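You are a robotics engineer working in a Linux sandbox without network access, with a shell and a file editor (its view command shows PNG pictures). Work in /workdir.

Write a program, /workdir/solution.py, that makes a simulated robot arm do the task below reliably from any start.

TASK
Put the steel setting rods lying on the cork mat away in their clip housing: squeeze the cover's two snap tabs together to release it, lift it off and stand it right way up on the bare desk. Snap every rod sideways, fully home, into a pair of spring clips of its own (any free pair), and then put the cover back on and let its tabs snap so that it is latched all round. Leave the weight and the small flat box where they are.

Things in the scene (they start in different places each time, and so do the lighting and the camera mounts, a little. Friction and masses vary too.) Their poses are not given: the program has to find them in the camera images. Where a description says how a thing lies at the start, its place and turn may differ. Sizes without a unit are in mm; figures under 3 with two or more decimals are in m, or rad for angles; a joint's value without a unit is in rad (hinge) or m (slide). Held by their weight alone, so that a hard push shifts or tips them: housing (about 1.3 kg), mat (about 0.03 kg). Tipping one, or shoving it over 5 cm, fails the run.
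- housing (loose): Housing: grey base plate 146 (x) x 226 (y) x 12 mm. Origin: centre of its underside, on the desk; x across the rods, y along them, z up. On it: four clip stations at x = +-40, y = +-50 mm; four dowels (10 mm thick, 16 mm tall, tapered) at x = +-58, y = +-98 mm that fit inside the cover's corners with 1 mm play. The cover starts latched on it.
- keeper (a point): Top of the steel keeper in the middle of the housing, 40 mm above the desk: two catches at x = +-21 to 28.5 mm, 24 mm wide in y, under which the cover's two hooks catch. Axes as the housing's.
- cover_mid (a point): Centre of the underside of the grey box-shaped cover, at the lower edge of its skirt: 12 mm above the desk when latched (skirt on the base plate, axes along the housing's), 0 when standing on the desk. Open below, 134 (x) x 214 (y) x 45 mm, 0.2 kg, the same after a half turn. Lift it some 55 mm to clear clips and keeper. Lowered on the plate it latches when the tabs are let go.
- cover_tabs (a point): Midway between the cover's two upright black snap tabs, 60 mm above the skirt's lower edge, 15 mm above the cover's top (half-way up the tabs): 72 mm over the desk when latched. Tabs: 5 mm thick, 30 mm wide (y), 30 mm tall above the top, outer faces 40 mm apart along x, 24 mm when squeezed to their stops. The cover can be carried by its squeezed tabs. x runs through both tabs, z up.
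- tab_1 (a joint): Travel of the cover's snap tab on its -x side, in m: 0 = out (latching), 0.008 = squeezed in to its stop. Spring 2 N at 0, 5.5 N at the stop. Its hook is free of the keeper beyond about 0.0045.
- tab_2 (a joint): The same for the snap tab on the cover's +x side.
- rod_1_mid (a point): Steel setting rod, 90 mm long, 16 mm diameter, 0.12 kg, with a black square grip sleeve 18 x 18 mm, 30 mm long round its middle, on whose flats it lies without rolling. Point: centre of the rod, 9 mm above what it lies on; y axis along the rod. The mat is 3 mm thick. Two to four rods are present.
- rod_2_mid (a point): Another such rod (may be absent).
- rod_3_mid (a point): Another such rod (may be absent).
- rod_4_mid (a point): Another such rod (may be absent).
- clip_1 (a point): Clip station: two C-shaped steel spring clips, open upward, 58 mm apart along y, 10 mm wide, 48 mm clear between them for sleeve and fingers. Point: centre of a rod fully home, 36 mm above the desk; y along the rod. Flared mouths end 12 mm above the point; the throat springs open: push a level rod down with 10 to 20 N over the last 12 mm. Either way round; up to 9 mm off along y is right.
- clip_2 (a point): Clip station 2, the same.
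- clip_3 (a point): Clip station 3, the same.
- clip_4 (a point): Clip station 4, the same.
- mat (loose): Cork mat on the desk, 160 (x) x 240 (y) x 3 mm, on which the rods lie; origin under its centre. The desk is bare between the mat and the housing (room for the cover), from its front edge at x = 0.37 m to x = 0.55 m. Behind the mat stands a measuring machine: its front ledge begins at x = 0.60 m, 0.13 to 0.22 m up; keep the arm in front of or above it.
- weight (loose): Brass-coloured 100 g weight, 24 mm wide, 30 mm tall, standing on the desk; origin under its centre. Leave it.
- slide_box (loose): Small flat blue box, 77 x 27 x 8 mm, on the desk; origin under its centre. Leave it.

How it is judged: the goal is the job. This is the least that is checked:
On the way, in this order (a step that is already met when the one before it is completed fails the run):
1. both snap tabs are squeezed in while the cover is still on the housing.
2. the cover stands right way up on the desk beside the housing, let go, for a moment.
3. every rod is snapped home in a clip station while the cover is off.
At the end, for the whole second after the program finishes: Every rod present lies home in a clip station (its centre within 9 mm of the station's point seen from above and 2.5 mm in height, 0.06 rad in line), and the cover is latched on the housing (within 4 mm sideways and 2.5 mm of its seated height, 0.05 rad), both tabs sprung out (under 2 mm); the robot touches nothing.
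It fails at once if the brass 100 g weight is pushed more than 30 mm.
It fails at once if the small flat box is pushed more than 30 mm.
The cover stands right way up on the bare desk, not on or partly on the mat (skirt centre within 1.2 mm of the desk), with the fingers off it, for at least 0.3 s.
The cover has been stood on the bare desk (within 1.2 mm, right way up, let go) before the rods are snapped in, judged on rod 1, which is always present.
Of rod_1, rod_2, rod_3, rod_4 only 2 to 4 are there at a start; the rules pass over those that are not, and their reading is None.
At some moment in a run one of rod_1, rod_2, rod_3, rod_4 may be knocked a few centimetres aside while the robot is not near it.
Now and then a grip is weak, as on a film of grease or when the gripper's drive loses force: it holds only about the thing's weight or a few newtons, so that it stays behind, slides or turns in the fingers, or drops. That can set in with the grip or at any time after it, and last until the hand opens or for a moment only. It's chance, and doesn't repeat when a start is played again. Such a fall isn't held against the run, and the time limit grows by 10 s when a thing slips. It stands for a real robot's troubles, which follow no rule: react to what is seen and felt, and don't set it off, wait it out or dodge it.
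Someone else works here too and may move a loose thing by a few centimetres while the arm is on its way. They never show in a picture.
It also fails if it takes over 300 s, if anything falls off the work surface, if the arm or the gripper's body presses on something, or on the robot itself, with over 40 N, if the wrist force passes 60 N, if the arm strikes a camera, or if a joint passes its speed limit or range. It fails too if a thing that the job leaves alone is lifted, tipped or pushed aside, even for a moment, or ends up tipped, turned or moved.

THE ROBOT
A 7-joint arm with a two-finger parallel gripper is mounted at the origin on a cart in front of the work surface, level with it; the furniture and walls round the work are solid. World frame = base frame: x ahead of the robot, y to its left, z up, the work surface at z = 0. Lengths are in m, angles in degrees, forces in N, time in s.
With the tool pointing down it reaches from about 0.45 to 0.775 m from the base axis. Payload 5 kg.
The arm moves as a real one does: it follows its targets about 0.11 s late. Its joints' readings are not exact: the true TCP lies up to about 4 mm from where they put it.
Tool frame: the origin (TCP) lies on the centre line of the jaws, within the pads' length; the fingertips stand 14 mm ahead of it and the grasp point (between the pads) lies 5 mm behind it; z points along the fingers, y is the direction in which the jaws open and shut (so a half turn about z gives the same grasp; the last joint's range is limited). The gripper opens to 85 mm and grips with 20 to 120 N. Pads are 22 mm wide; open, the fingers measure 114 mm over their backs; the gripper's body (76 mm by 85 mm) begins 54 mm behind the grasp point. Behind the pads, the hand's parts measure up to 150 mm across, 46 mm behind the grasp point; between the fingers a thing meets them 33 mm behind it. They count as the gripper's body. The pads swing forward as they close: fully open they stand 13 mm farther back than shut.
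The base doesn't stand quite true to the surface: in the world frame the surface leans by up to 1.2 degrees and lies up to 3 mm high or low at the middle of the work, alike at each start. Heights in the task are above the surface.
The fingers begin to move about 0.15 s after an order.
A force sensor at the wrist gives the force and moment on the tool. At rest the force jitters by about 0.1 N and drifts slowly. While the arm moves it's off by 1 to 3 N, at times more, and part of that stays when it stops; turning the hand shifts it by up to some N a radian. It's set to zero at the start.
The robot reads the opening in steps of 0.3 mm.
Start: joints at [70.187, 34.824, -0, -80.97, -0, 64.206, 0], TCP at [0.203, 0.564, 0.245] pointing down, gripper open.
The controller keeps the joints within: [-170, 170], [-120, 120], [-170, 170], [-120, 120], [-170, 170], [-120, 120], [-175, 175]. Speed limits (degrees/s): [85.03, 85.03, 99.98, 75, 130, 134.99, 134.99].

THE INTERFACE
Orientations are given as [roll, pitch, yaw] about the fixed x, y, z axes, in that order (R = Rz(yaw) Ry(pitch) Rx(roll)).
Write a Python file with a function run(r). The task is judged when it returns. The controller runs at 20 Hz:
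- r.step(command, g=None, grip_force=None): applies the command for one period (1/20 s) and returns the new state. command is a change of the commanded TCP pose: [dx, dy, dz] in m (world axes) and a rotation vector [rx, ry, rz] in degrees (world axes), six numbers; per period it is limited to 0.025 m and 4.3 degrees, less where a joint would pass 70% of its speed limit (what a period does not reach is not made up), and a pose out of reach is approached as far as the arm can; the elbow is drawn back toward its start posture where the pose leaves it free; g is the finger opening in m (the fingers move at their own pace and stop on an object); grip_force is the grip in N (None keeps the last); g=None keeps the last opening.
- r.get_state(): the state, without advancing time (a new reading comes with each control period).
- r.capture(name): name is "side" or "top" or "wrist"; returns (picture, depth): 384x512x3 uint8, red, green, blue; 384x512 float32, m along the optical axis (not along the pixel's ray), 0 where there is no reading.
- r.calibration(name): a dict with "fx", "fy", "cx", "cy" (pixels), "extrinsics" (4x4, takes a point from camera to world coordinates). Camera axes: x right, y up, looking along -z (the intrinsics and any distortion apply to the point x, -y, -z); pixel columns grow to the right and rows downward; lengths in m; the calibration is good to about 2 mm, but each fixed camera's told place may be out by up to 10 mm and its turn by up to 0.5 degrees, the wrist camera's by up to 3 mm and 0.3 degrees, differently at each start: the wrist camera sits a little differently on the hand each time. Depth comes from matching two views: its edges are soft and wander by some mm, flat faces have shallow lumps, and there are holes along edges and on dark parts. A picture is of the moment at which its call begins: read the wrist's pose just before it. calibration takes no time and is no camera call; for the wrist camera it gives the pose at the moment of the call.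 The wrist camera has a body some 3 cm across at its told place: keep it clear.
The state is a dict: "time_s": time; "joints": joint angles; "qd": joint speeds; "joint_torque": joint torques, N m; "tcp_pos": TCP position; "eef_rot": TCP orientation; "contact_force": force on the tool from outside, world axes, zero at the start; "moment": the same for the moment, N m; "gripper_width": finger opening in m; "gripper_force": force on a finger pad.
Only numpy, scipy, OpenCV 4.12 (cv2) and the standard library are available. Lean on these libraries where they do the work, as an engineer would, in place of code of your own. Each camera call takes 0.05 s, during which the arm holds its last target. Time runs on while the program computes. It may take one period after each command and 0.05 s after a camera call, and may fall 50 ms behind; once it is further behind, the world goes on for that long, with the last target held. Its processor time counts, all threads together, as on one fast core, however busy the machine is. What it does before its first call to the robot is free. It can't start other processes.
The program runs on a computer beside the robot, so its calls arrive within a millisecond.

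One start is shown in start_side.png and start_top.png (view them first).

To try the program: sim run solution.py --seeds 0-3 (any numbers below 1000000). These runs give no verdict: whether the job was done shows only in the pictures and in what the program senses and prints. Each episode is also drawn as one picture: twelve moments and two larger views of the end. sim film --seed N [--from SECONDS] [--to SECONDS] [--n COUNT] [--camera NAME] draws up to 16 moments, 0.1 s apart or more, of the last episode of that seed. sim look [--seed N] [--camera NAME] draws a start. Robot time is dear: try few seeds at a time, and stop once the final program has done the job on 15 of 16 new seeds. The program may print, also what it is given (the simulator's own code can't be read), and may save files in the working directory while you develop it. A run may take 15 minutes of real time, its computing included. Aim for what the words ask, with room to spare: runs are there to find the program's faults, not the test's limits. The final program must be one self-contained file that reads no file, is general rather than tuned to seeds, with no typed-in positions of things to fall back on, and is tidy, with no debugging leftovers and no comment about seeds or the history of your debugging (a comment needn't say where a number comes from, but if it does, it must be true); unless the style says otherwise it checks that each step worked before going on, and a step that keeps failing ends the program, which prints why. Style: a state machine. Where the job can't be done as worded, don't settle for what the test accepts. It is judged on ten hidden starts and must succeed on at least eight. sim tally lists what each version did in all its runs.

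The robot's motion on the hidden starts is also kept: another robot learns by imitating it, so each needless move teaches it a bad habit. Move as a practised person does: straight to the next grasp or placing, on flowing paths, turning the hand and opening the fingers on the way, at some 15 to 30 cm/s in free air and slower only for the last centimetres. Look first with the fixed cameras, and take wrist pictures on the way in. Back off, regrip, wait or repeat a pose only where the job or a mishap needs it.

View /workdir/start_side.png

View /workdir/start_top.png

```bash
cd /workdir; ls -la; sim --help; nproc; python3 -c "import scipy, cv2, numpy; print(scipy.__version__, cv2.__version__, numpy.__version__)"; python3 -c "import matplotlib"
```

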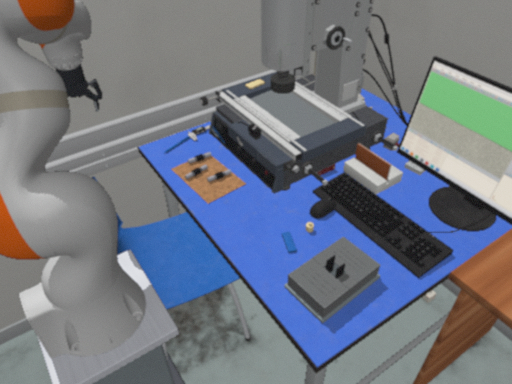

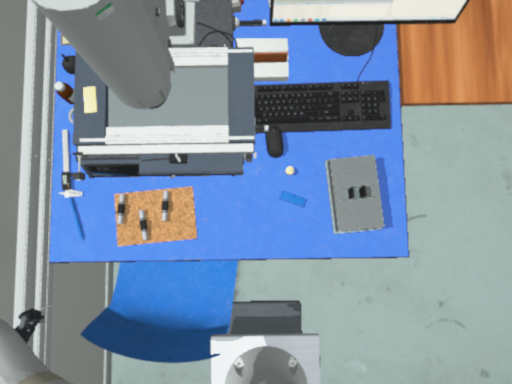

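```text
total 548
drwxr-xr-x  3 agent agent   4096 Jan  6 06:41 .
drwxr-xr-x 23 root  root    4096 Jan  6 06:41 ..
drwxr-xr-x  2 agent agent   4096 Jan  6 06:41 pics
-rw-r--r--  1 agent agent 311418 Jan  1  1970 start_side.png
-rw-r--r--  1 agent agent 230528 Jan  1  1970 start_top.png
usage: sim [-h] {run,look,film,tally} ...

positional arguments:
  {run,look,film,tally}

options:
  -h, --help            show this help message and exit
4
1.16.1 4.12.0 2.3.5
Traceback (most recent call last):
  File "<string>", line 1, in <module>
    import matplotlib
ModuleNotFoundError: No module named 'matplotlib'
```

```bash
cd /workdir; sim run --help; sim look --help; sim film --help; sim tally; ls pics
mkdir -p dev; cat > dev/grab.py <<'E'
import numpy as np, pickle, time, os
def run(r):
    s=r.get_state(); print(s)
    d={}
    for n in ('top','side','wrist'):
        c=r.calibration(n); im,dp=r.capture(n); d[n]=(im,dp,c); print(n,c)
    d['s']=s
    k=0
    while os.path.exists(f'/workdir/dev/g{k}.pkl'): k+=1
    pickle.dump(d,open(f'/workdir/dev/g{k}.pkl','wb'))
E
sim run dev/grab.py --seeds 0-0; ls dev pics
```

```text
usage: sim run [-h] [--seeds SEEDS] [--film] program

positional arguments:
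  program

options:
  -h, --help     show this help message and exit
  --seeds SEEDS
  --film
usage: sim look [-h] [--seed SEED] [--camera CAMERA]

options:
  -h, --help       show this help message and exit
  --seed SEED
  --camera CAMERA
usage: sim film [-h] [--seed SEED] [--from START] [--to STOP] [--n N]
                [--camera CAMERA]

options:
  -h, --help       show this help message and exit
  --seed SEED
  --from START
  --to STOP
  --n N
  --camera CAMERA
no runs yet
seed 0: ran (1.45 s)
  peaks (forces smoothed over 0.04 s; joint_speed as a share of its limit): {'wrist_N': 0.03, 'joint_speed': 0.0}
  printed:
    {'time_s': 0.0, 'joints': array([ 7.01856054e+01,  3.48234252e+01,  3.30130119e-03, -8.09697173e+01,
           -3.91886759e-06,  6.42011897e+01,  3.25967094e-03]), 'qd': array([-0.03967105, -0.00679167, -0.05280801,  0.00665898,  0.03011805,
            0.05317322,  0.00532372]), 'joint_torque': array([-8.67153146e-02, -5.80306986e+01, -4.40583871e-01,  2.40208665e+01,
           -6.44580563e-01, -1.92354828e-02,  2.87235264e-02]), 'tcp_pos': array([0.20336019, 0.56450451, 0.2453353 ]), 'eef_rot': array([-1.79998118e+02, -5.66772199e-03,  7.01850573e+01]), 'contact_force': array([0., 0., 0.]), 'moment': array([-0.00136607, -0.00088362, -0.00205479]), 'gripper_force': 0.0, 'gripper_width': 0.08552599999999999}
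    top {'fx': 458.91126827791817, 'fy': 458.91126827791817, 'cx': 248.94995127201716, 'cy': 191.95731877573414, 'extrinsics': array([[-1.55352316e-04,  9.95102518e-01, -9.88481382e-02,
             4.36728850e-01],
           [-9.99946766e-01,  8.65237949e-04,  1.02818781e-02,
             7.25239780e-02],
           [ 1.03170500e-02,  9.88444734e-02,  9.95049410e-01,
             1.38042037e+00],
           [ 0.00000000e+00,  0.00000000e+00,  0.00000000e+00,
             1.00000000e+00]])}
    side {'fx': 425.45688681209595, 'fy': 425.45688681209595, 'cx': 256.9998334705679, 'cy': 194.2220946371345, 'extrinsics': array([[ 0.80754308,  0.41018147, -0.42382228, -0.01151462],
           [-0.58947562,  0.53714582, -0.6033182 , -0.75847444],
           [-0.01981558,  0.73703835,  0.67556037,  0.95386678],
           [ 0.        ,  0.        ,  0.        ,  1.        ]])}
    wrist {'fx': 362.4230213725815, 'fy': 362.4230213725815, 'cx': 257.685867993008, 'cy': 197.72110883945055, 'extrinsics': array([[ 0.94107316,  0.32631506,  0.08888071,  0.22045279],
           [-0.33819998,  0.90686739,  0.25142057,  0.62997077],
           [ 0.0014393 , -0.2666646 ,  0.96378832,  0.3755178 ],
           [ 0.        ,  0.        ,  0.        ,  1.        ]])}
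1 run
dev:
g0.pkl
grab.py

pics:
```

```bash
cd /workdir; sim run dev/grab.py --seeds 1-7 | grep -E "^seed"; ls dev pics; cat > dev/v.py <<'E'
import pickle,numpy as np,cv2
ims=[]
for k in range(8):
    d=pickle.load(open(f'dev/g{k}.pkl','rb'))
    im=d['top'][0][120:290,40:430]
    ims.append(cv2.resize(im,None,fx=2,fy=2,interpolation=cv2.INTER_CUBIC))
cv2.imwrite('dev/a.png',np.vstack([np.hstack(ims[i:i+2]) for i in range(0,8,2)])[:,:,::-1])
d=pickle.load(open(f'dev/g0.pkl','rb'))
rows=[]
for n in ('top','side','wrist'):
    im,dp,c=d[n]
    v,u=np.mgrid[:384,:512]
    P=np.stack([(u-c['cx'])/c['fx']*dp,-(v-c['cy'])/c['fy']*dp,-dp],-1)@c['extrinsics'][:3,:3].T+c['extrinsics'][:3,3]
    z=cv2.applyColorMap(np.clip((P[...,2]+.02)/.12*255,0,255).astype('u1'),cv2.COLORMAP_TURBO); z[dp==0]=0
    rows.append(np.hstack([im[:,:,::-1],z]))
cv2.imwrite('dev/b.png',np.vstack(rows))
E
python3 dev/v.py
```

View /workdir/dev/a.png

View /workdir/dev/b.png

```text
seed 1: ran (1.45 s)
seed 2: ran (1.45 s)
seed 3: ran (1.45 s)
seed 4: ran (1.45 s)
seed 5: ran (1.45 s)
seed 6: ran (1.45 s)
seed 7: ran (1.45 s)
dev:
g0.pkl
g1.pkl
g2.pkl
g3.pkl
g4.pkl
g5.pkl
g6.pkl
g7.pkl
grab.py

pics:
```

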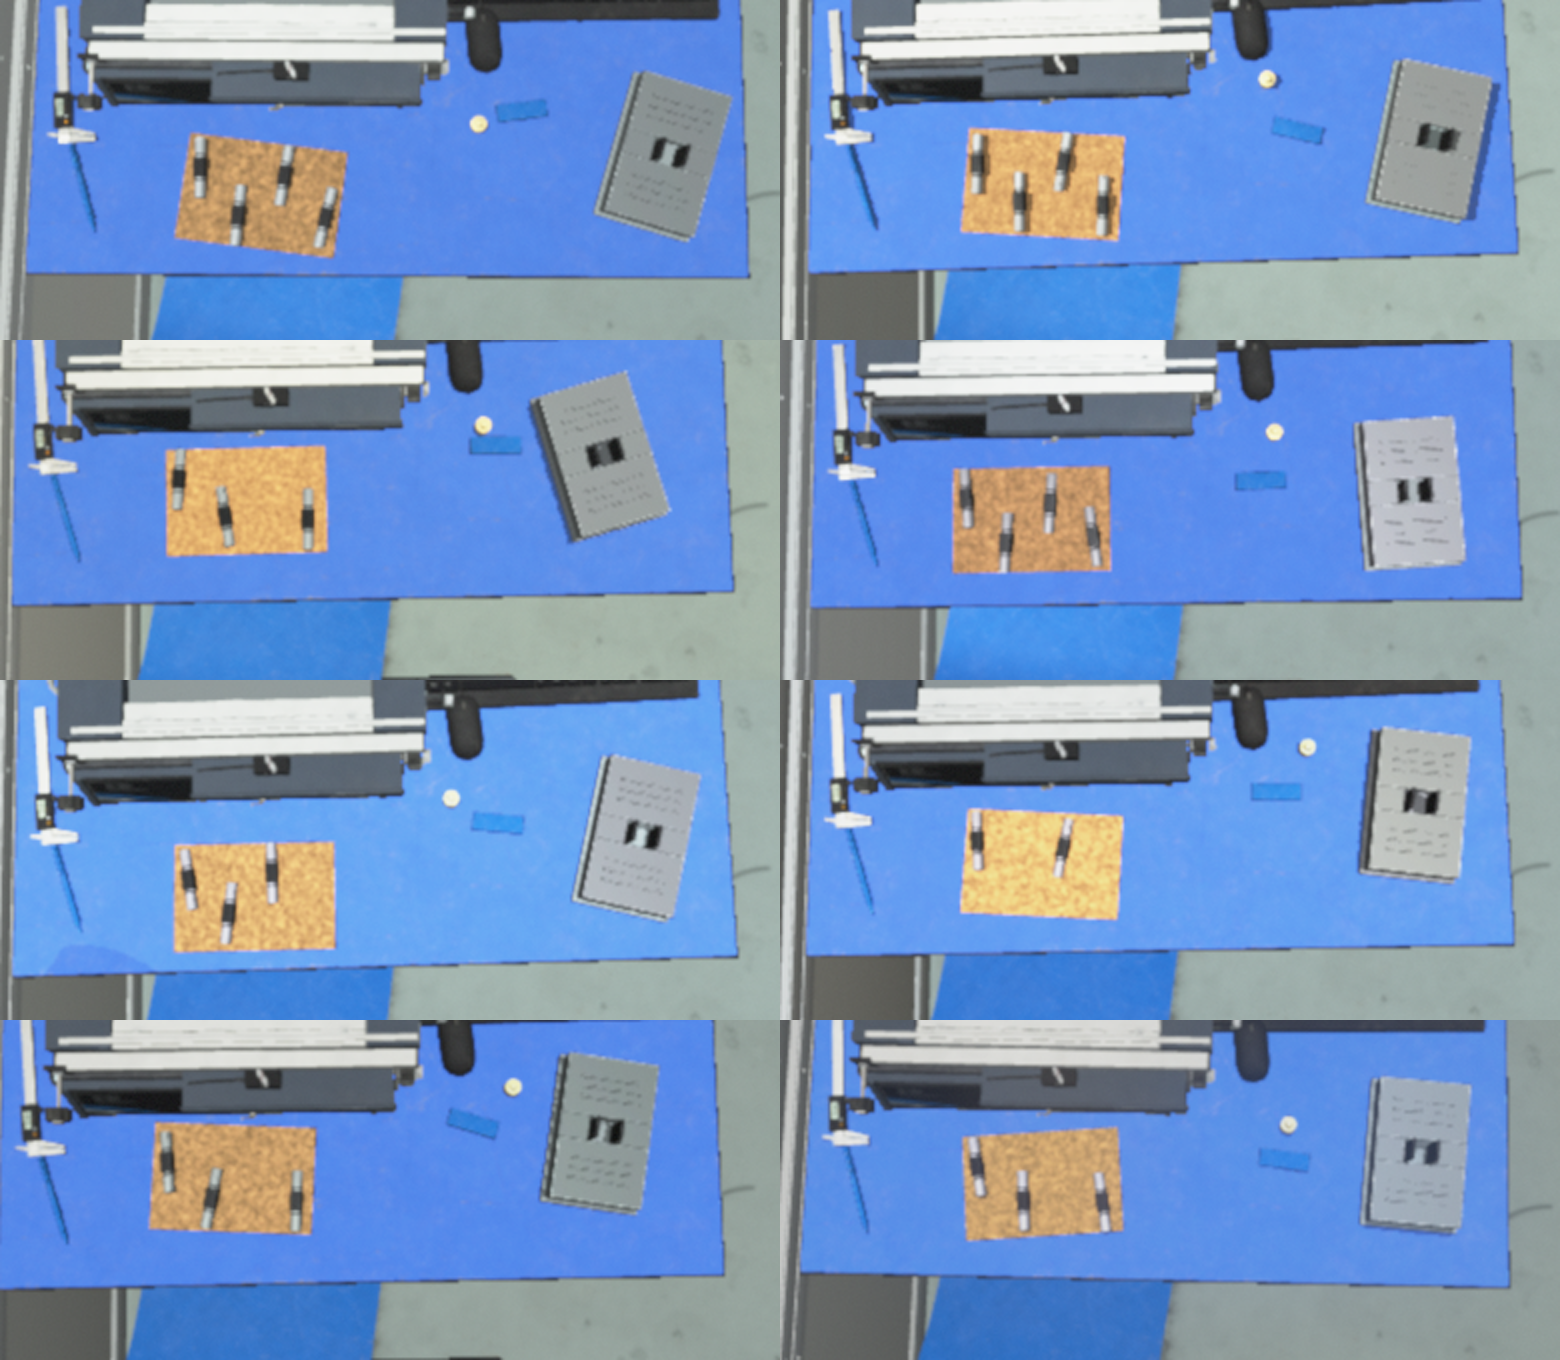

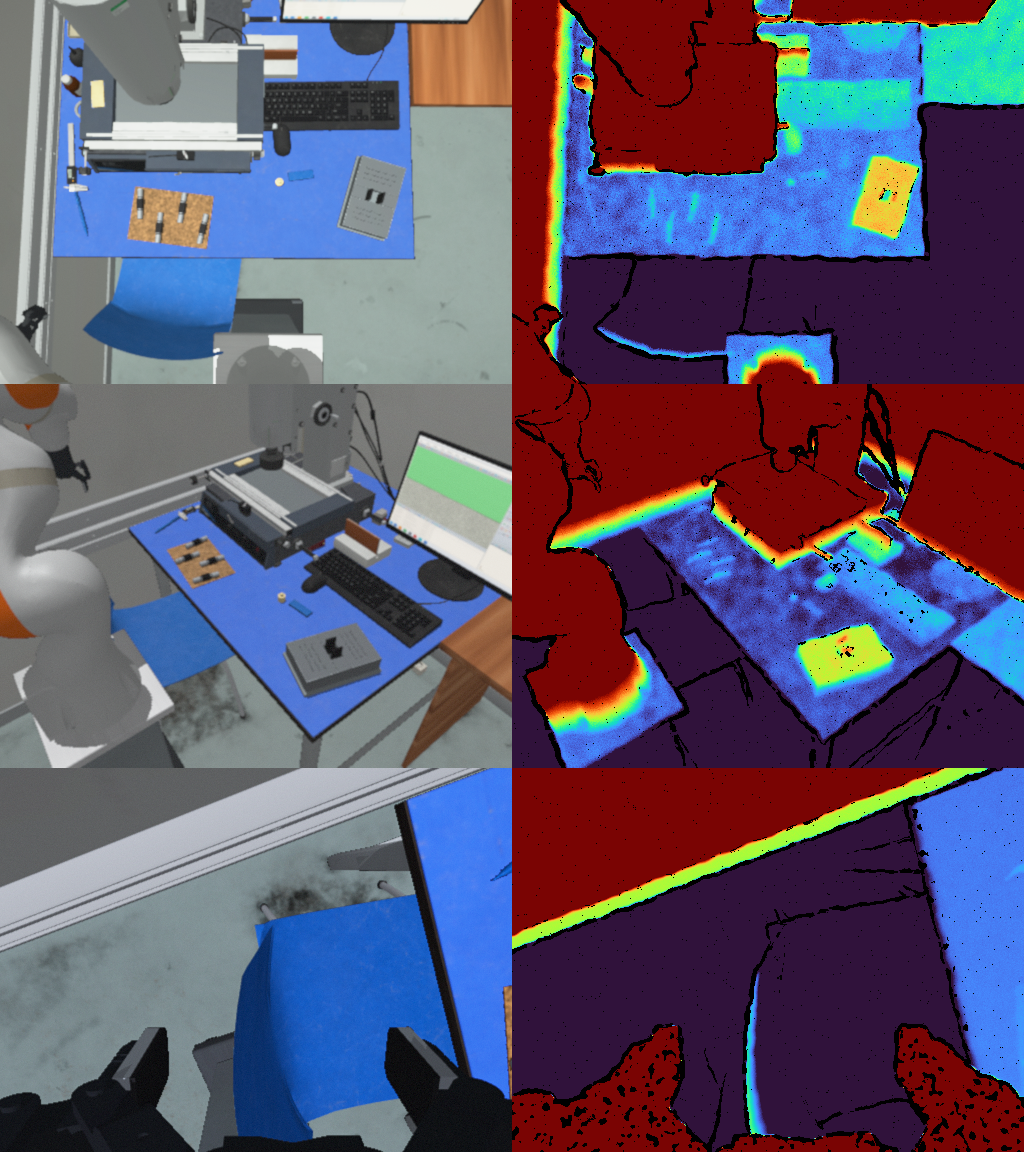

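```bash
cd /workdir; cat > dev/v2.py <<'E'
import pickle,numpy as np,cv2
from scipy.spatial.transform import Rotation as R
def cloud(dp,c):
    v,u=np.mgrid[:384,:512]
    return np.stack([(u-c['cx'])/c['fx']*dp,-(v-c['cy'])/c['fy']*dp,-dp],-1)@c['extrinsics'][:3,:3].T+c['extrinsics'][:3,3]
ims=[]
for k in range(8):
    d=pickle.load(open(f'dev/g{k}.pkl','rb'))
    s=d['s'];Rt=R.from_euler('xyz',s['eef_rot'],degrees=True).as_matrix();E=d['wrist'][2]['extrinsics']
    print(k,Rt.T@(E[:3,3]-s['tcp_pos']),R.from_matrix(Rt.T@E[:3,:3]).as_euler('xyz',degrees=True).round(2),[round(d['wrist'][2][q],1) for q in('fx','cx','cy')])
    im,dp,c=d['top'];E=c['extrinsics']
    X,Y=np.meshgrid(np.arange(.75,.3,-.0015),np.arange(.6,-.5,-.0015),indexing='ij')
    Q=(np.stack([X,Y,0*X],-1)-E[:3,3])@E[:3,:3]
    o=cv2.remap(im,(c['cx']+c['fx']*Q[...,0]/-Q[...,2]).astype('f4'),(c['cy']+c['fy']*Q[...,1]/Q[...,2]).astype('f4'),1)
    for x in np.arange(.3,.75,.1): cv2.line(o,(0,int((.75-x)/.0015)),(999,int((.75-x)/.0015)),(255,0,0))
    for y in np.arange(-.5,.6,.1): cv2.line(o,(int((.6-y)/.0015),0),(int((.6-y)/.0015),999),(255,255,0) if abs(y)<.01 else (255,0,0))
    ims.append(o)
    if k<2:
      for n in('top','side'):
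        P=cloud(d[n][1],d[n][2])[d[n][1]>0]
        for y in np.arange(0,.56,.05):
            m=(abs(P[:,1]-y)<.025)&(P[:,0]>.5)&(P[:,0]<.9)
            print(n,round(y,2),[ (round(np.percentile(P[m&(P[:,2]>z)&(P[:,2]<z+.03),0],3),3) if (m&(P[:,2]>z)&(P[:,2]<z+.03)).sum()>3 else 0).__float__() for z in np.arange(.03,.45,.03)])
cv2.imwrite('dev/a.png',np.vstack([np.hstack(ims[i:i+2]) for i in range(0,8,2)])[:,:,::-1])
E
python3 dev/v2.py
```

View /workdir/dev/a.png

```text
0 [ 0.06739714 -0.00611566 -0.13017562] [1.6453e+02 8.0000e-02 8.9950e+01] [362.4, 257.7, 197.7]
top 0.0 [0.677, 0.753, 0.749, 0.666, 0.832, 0.0, 0.0, 0.0, 0.0, 0.0, 0.0, 0.0, 0.0, 0.0, 0.0]
top 0.05 [0.63, 0.0, 0.0, 0.619, 0.621, 0.666, 0.682, 0.0, 0.0, 0.0, 0.0, 0.0, 0.0, 0.0, 0.0]
top 0.1 [0.0, 0.0, 0.0, 0.618, 0.619, 0.669, 0.678, 0.0, 0.0, 0.0, 0.0, 0.0, 0.0, 0.0, 0.0]
top 0.15 [0.0, 0.0, 0.618, 0.616, 0.619, 0.671, 0.678, 0.0, 0.0, 0.0, 0.0, 0.0, 0.0, 0.0, 0.0]
top 0.2 [0.621, 0.0, 0.618, 0.617, 0.618, 0.653, 0.672, 0.0, 0.0, 0.0, 0.838, 0.765, 0.762, 0.769, 0.779]
top 0.25 [0.0, 0.0, 0.0, 0.618, 0.619, 0.65, 0.67, 0.78, 0.0, 0.749, 0.743, 0.735, 0.732, 0.732, 0.734]
top 0.3 [0.625, 0.0, 0.0, 0.618, 0.619, 0.669, 0.678, 0.0, 0.0, 0.755, 0.739, 0.734, 0.73, 0.73, 0.733]
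top 0.35 [0.629, 0.629, 0.63, 0.624, 0.624, 0.669, 0.695, 0.768, 0.767, 0.0, 0.0, 0.757, 0.753, 0.75, 0.753]
top 0.4 [0.631, 0.636, 0.644, 0.656, 0.666, 0.669, 0.698, 0.834, 0.0, 0.0, 0.0, 0.0, 0.0, 0.0, 0.0]
top 0.45 [0.632, 0.636, 0.644, 0.658, 0.668, 0.674, 0.707, 0.867, 0.0, 0.0, 0.0, 0.0, 0.0, 0.0, 0.0]
top 0.5 [0.629, 0.634, 0.632, 0.633, 0.614, 0.611, 0.725, 0.0, 0.0, 0.0, 0.0, 0.0, 0.0, 0.0, 0.0]
top 0.55 [0.681, 0.864, 0.85, 0.0, 0.0, 0.0, 0.0, 0.0, 0.0, 0.0, 0.0, 0.0, 0.0, 0.0, 0.0]
side 0.0 [0.76, 0.747, 0.0, 0.0, 0.0, 0.0, 0.0, 0.0, 0.0, 0.0, 0.0, 0.0, 0.0, 0.0, 0.0]
side 0.05 [0.746, 0.706, 0.623, 0.607, 0.61, 0.658, 0.0, 0.0, 0.0, 0.0, 0.0, 0.0, 0.0, 0.0, 0.0]
side 0.1 [0.621, 0.626, 0.616, 0.6, 0.603, 0.655, 0.0, 0.0, 0.0, 0.0, 0.0, 0.0, 0.0, 0.0, 0.0]
side 0.15 [0.617, 0.62, 0.609, 0.602, 0.603, 0.653, 0.0, 0.0, 0.0, 0.0, 0.0, 0.0, 0.0, 0.0, 0.0]
side 0.2 [0.617, 0.62, 0.609, 0.6, 0.602, 0.639, 0.0, 0.0, 0.0, 0.0, 0.826, 0.761, 0.771, 0.772, 0.81]
side 0.25 [0.615, 0.62, 0.605, 0.598, 0.6, 0.64, 0.0, 0.767, 0.76, 0.778, 0.754, 0.724, 0.724, 0.725, 0.724]
side 0.3 [0.617, 0.619, 0.609, 0.6, 0.604, 0.655, 0.0, 0.765, 0.758, 0.775, 0.731, 0.721, 0.72, 0.723, 0.724]
side 0.35 [0.619, 0.623, 0.611, 0.605, 0.613, 0.653, 0.0, 0.0, 0.787, 0.0, 0.0, 0.0, 0.0, 0.0, 0.741]
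side 0.4 [0.617, 0.621, 0.624, 0.647, 0.655, 0.657, 0.0, 0.0, 0.0, 0.0, 0.0, 0.0, 0.0, 0.0, 0.0]
side 0.45 [0.614, 0.623, 0.634, 0.654, 0.656, 0.654, 0.843, 0.0, 0.0, 0.0, 0.0, 0.0, 0.0, 0.0, 0.0]
side 0.5 [0.618, 0.63, 0.636, 0.652, 0.598, 0.596, 0.0, 0.0, 0.0, 0.0, 0.0, 0.0, 0.0, 0.0, 0.0]
side 0.55 [0.0, 0.641, 0.632, 0.616, 0.637, 0.733, 0.0, 0.0, 0.0, 0.0, 0.0, 0.0, 0.0, 0.0, 0.0]
1 [ 0.06742094 -0.00606259 -0.13020671] [1.6454e+02 8.0000e-02 8.9960e+01] [362.4, 257.7, 197.7]
top 0.0 [0.699, 0.672, 0.732, 0.669, 0.0, 0.0, 0.0, 0.0, 0.0, 0.0, 0.0, 0.0, 0.0, 0.0, 0.0]
top 0.05 [0.627, 0.0, 0.621, 0.618, 0.617, 0.623, 0.672, 0.0, 0.0, 0.0, 0.0, 0.0, 0.0, 0.0, 0.0]
top 0.1 [0.626, 0.0, 0.621, 0.617, 0.614, 0.624, 0.671, 0.0, 0.0, 0.0, 0.0, 0.0, 0.0, 0.0, 0.0]
top 0.15 [0.623, 0.622, 0.619, 0.618, 0.615, 0.626, 0.667, 0.0, 0.0, 0.0, 0.0, 0.0, 0.0, 0.0, 0.0]
top 0.2 [0.627, 0.0, 0.0, 0.617, 0.616, 0.635, 0.649, 0.0, 0.0, 0.0, 0.841, 0.803, 0.776, 0.772, 0.771]
top 0.25 [0.526, 0.618, 0.0, 0.617, 0.617, 0.626, 0.651, 0.778, 0.767, 0.769, 0.748, 0.741, 0.738, 0.736, 0.736]
top 0.3 [0.618, 0.0, 0.62, 0.618, 0.616, 0.621, 0.666, 0.77, 0.762, 0.753, 0.747, 0.739, 0.735, 0.734, 0.734]
top 0.35 [0.628, 0.628, 0.635, 0.621, 0.621, 0.648, 0.667, 0.0, 0.0, 0.0, 0.0, 0.0, 0.0, 0.753, 0.754]
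top 0.4 [0.545, 0.637, 0.643, 0.654, 0.666, 0.667, 0.669, 0.839, 0.0, 0.0, 0.0, 0.0, 0.0, 0.0, 0.813]
top 0.45 [0.63, 0.632, 0.64, 0.65, 0.666, 0.666, 0.673, 0.856, 0.0, 0.0, 0.863, 0.0, 0.0, 0.0, 0.0]
top 0.5 [0.627, 0.629, 0.638, 0.648, 0.607, 0.603, 0.61, 0.0, 0.0, 0.0, 0.0, 0.0, 0.0, 0.0, 0.0]
top 0.55 [0.619, 0.687, 0.777, 0.768, 0.0, 0.0, 0.0, 0.0, 0.0, 0.0, 0.0, 0.0, 0.0, 0.0, 0.0]
side 0.0 [0.715, 0.754, 0.751, 0.0, 0.0, 0.0, 0.0, 0.0, 0.0, 0.0, 0.0, 0.0, 0.0, 0.0, 0.0]
side 0.05 [0.781, 0.752, 0.698, 0.621, 0.618, 0.665, 0.669, 0.0, 0.0, 0.0, 0.0, 0.0, 0.0, 0.0, 0.0]
side 0.1 [0.629, 0.632, 0.635, 0.612, 0.61, 0.636, 0.662, 0.0, 0.0, 0.0, 0.0, 0.0, 0.0, 0.0, 0.0]
side 0.15 [0.629, 0.627, 0.622, 0.608, 0.607, 0.663, 0.662, 0.0, 0.0, 0.0, 0.0, 0.0, 0.0, 0.0, 0.0]
side 0.2 [0.628, 0.628, 0.625, 0.607, 0.609, 0.639, 0.657, 0.0, 0.0, 0.0, 0.0, 0.798, 0.786, 0.809, 0.829]
side 0.25 [0.626, 0.626, 0.625, 0.612, 0.61, 0.634, 0.652, 0.0, 0.771, 0.769, 0.774, 0.735, 0.731, 0.735, 0.731]
side 0.3 [0.628, 0.63, 0.626, 0.613, 0.61, 0.657, 0.669, 0.779, 0.761, 0.761, 0.772, 0.727, 0.725, 0.728, 0.726]
side 0.35 [0.626, 0.626, 0.628, 0.617, 0.613, 0.661, 0.677, 0.0, 0.0, 0.0, 0.0, 0.742, 0.0, 0.745, 0.743]
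side 0.4 [0.628, 0.632, 0.632, 0.637, 0.67, 0.662, 0.672, 0.0, 0.0, 0.0, 0.0, 0.0, 0.0, 0.0, 0.0]
side 0.45 [0.627, 0.628, 0.637, 0.657, 0.675, 0.662, 0.689, 0.0, 0.0, 0.0, 0.0, 0.0, 0.0, 0.0, 0.0]
side 0.5 [0.625, 0.628, 0.639, 0.649, 0.635, 0.606, 0.689, 0.0, 0.0, 0.0, 0.0, 0.0, 0.0, 0.0, 0.0]
side 0.55 [0.63, 0.641, 0.651, 0.639, 0.678, 0.652, 0.0, 0.0, 0.0, 0.0, 0.0, 0.0, 0.0, 0.0, 0.0]
2 [ 0.06742336 -0.00610794 -0.13021891] [1.6454e+02 8.0000e-02 8.9960e+01] [362.4, 257.7, 197.7]
3 [ 0.06741097 -0.00610445 -0.13020196] [1.6453e+02 9.0000e-02 8.9950e+01] [362.4, 257.7, 197.7]
4 [ 0.06740048 -0.00609132 -0.13019356] [1.6453e+02 8.0000e-02 8.9960e+01] [362.4, 257.7, 197.7]
5 [ 0.06742638 -0.00608678 -0.1302006 ] [1.6453e+02 8.0000e-02 8.9960e+01] [362.4, 257.7, 197.7]
6 [ 0.0674245  -0.00612477 -0.13023346] [1.6454e+02 8.0000e-02 8.9950e+01] [362.4, 257.7, 197.7]
7 [ 0.06742272 -0.00614015 -0.13018653] [1.6454e+02 8.0000e-02 8.9950e+01] [362.4, 257.7, 197.7]
```

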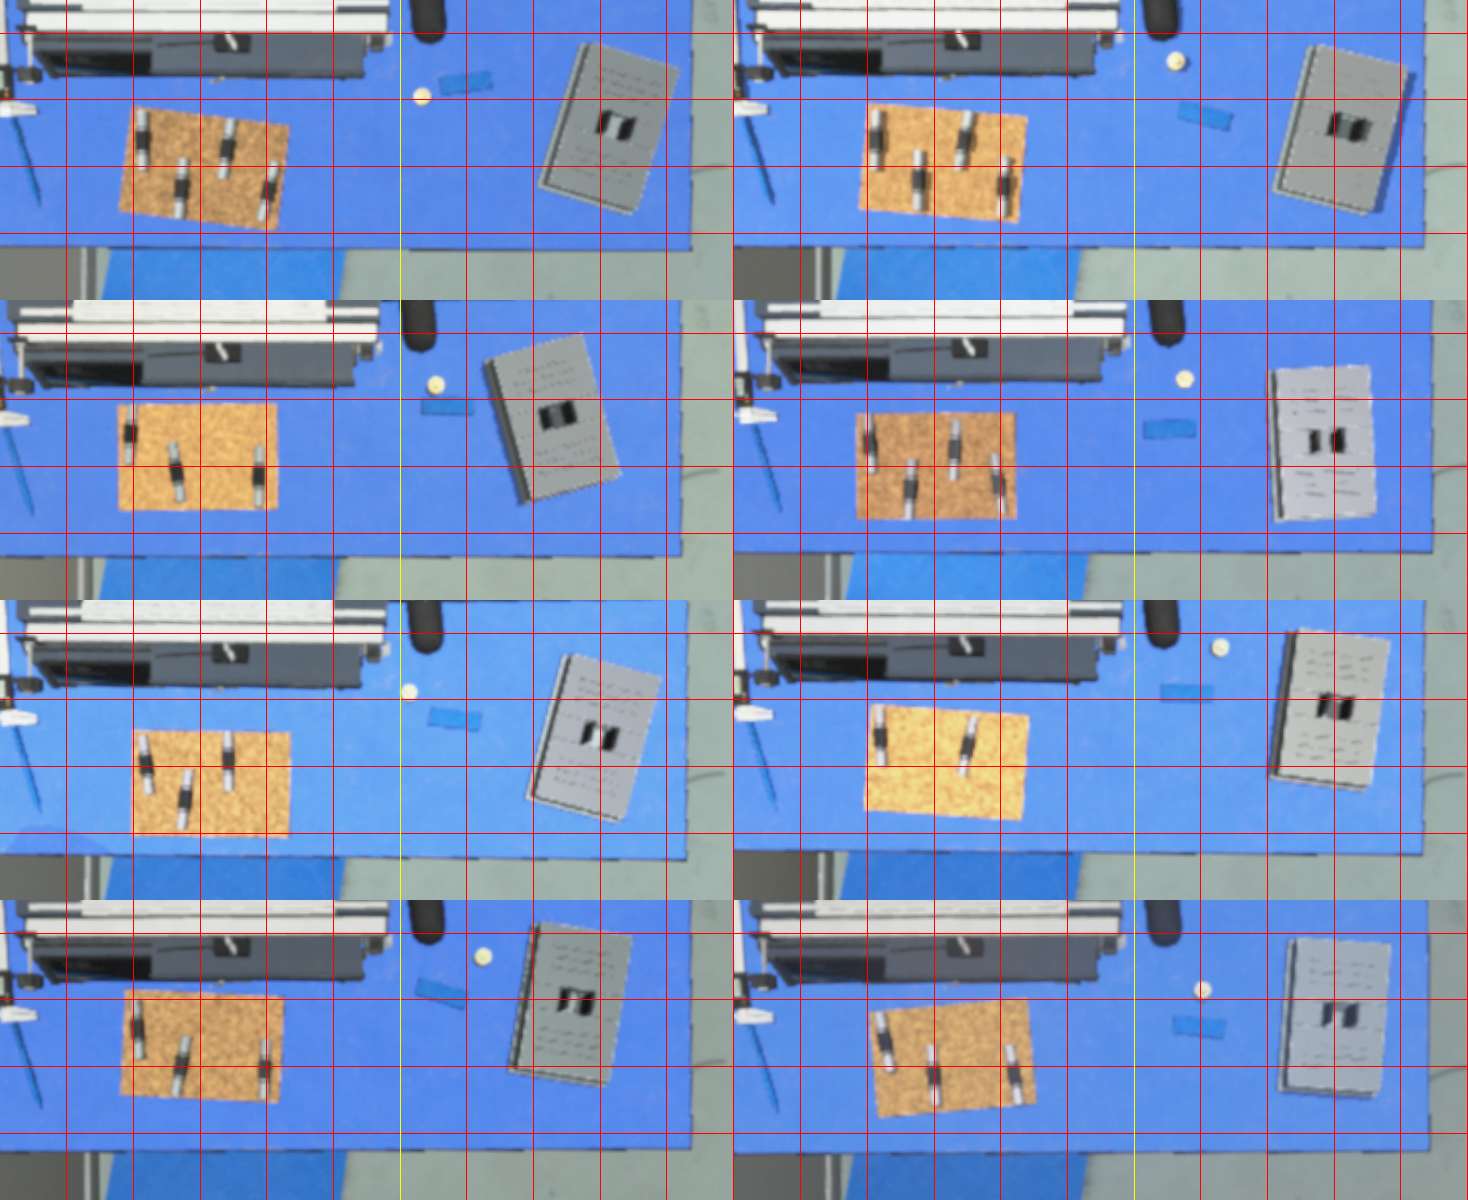

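```bash
cd /workdir; cat > dev/v3.py <<'E'
import pickle,numpy as np,cv2
ims=[]
for k in range(8):
    d=pickle.load(open(f'dev/g{k}.pkl','rb'))
    im=d['wrist'][0]
    a=np.hstack([im[240:340,95:195],im[240:340,365:465]])
    a=(255*(a/255)**.6).astype('u1')
    ims.append(cv2.resize(a,None,fx=4,fy=4,interpolation=cv2.INTER_NEAREST))
    im,dp,c=d['top'];E=c['extrinsics']
    v,u=np.mgrid[:384,:512]
    P=np.stack([(u-c['cx'])/c['fx']*dp,-(v-c['cy'])/c['fy']*dp,-dp],-1)@E[:3,:3].T+E[:3,3]
    m=(P[...,2]>.04)&(P[...,2]<.08)&(P[...,0]>.38)&(P[...,0]<.69)&(P[...,1]<-.13)&(P[...,1]>-.43)
    print(k,cv2.minAreaRect(P[m][:,:2].astype('f4')),np.median(P[m][:,2]))
cv2.imwrite('dev/a.png',np.vstack([np.hstack(ims[i:i+2]) for i in range(0,8,2)])[:,:,::-1])
E
python3 dev/v3.py
```

View /workdir/dev/a.png

```text
0 ((0.5600616335868835, -0.3064426779747009), (0.14052651822566986, 0.22023367881774902), 71.35685729980469) 0.056625061301973645
1 ((0.5540844798088074, -0.29844650626182556), (0.15106990933418274, 0.22504858672618866), 75.94831085205078) 0.06829138777727062
2 ((0.5721989274024963, -0.2233768105506897), (0.2149941325187683, 0.13717877864837646), 17.154298782348633) 0.04891457101530572
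3 ((0.5362866520881653, -0.273762583732605), (0.22510714828968048, 0.1453147977590561), 1.2818342447280884) 0.06432545735232464
4 ((0.5457276701927185, -0.2838038206100464), (0.13832604885101318, 0.21205855906009674), 75.98863983154297) 0.046061461921303004
5 ((0.5840807557106018, -0.28477126359939575), (0.1414358913898468, 0.21828782558441162), 81.7946548461914) 0.0568237723088163
6 ((0.5926553010940552, -0.24762855470180511), (0.13610734045505524, 0.21338289976119995), 81.00037384033203) 0.0522066050736425
7 ((0.5745757222175598, -0.2923641800880432), (0.14200234413146973, 0.22492897510528564), 85.88941955566406) 0.06409406127664885
```

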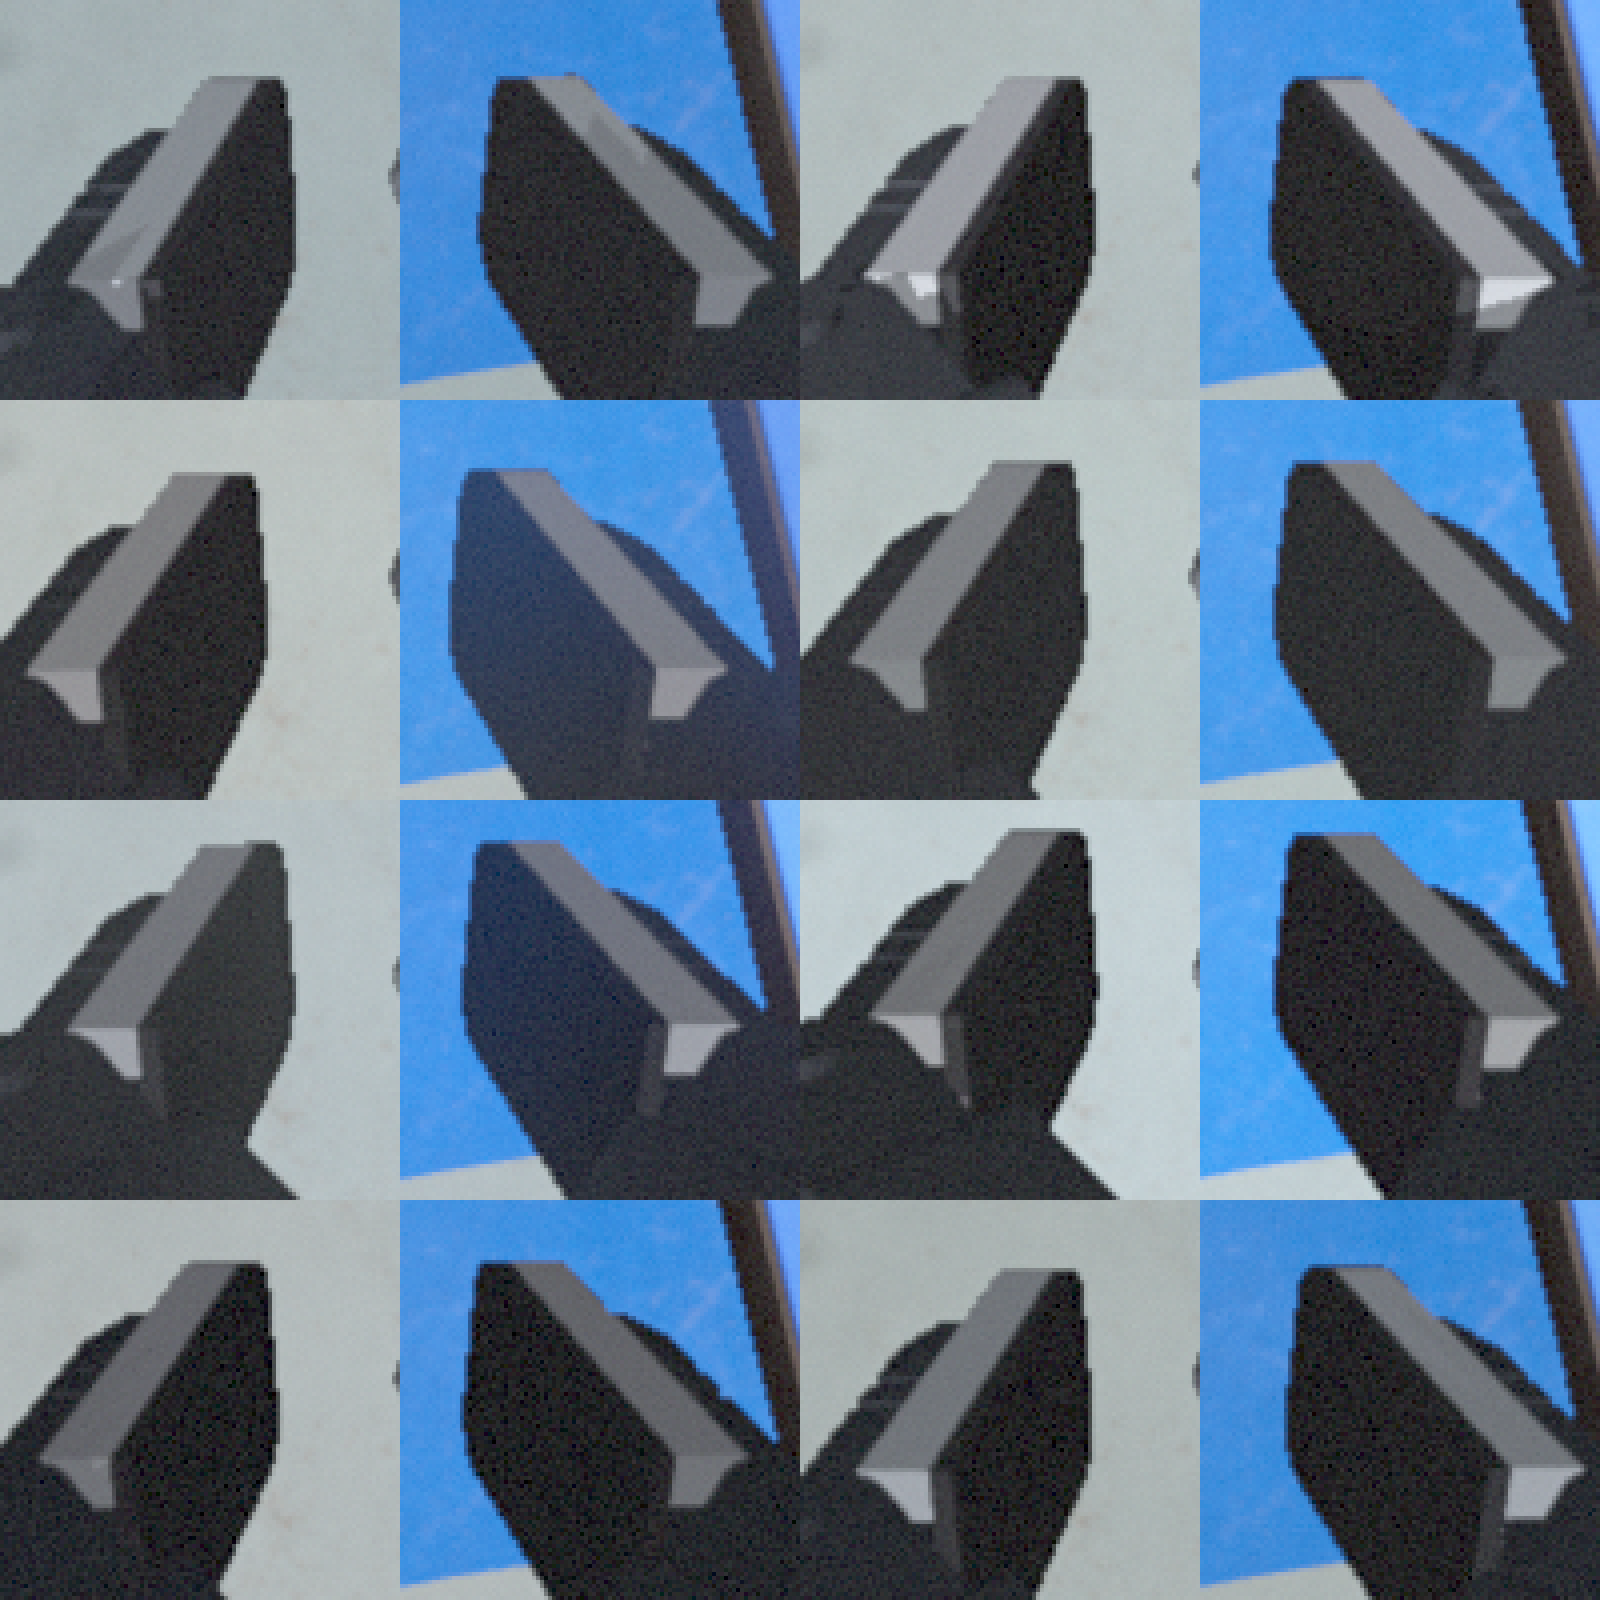

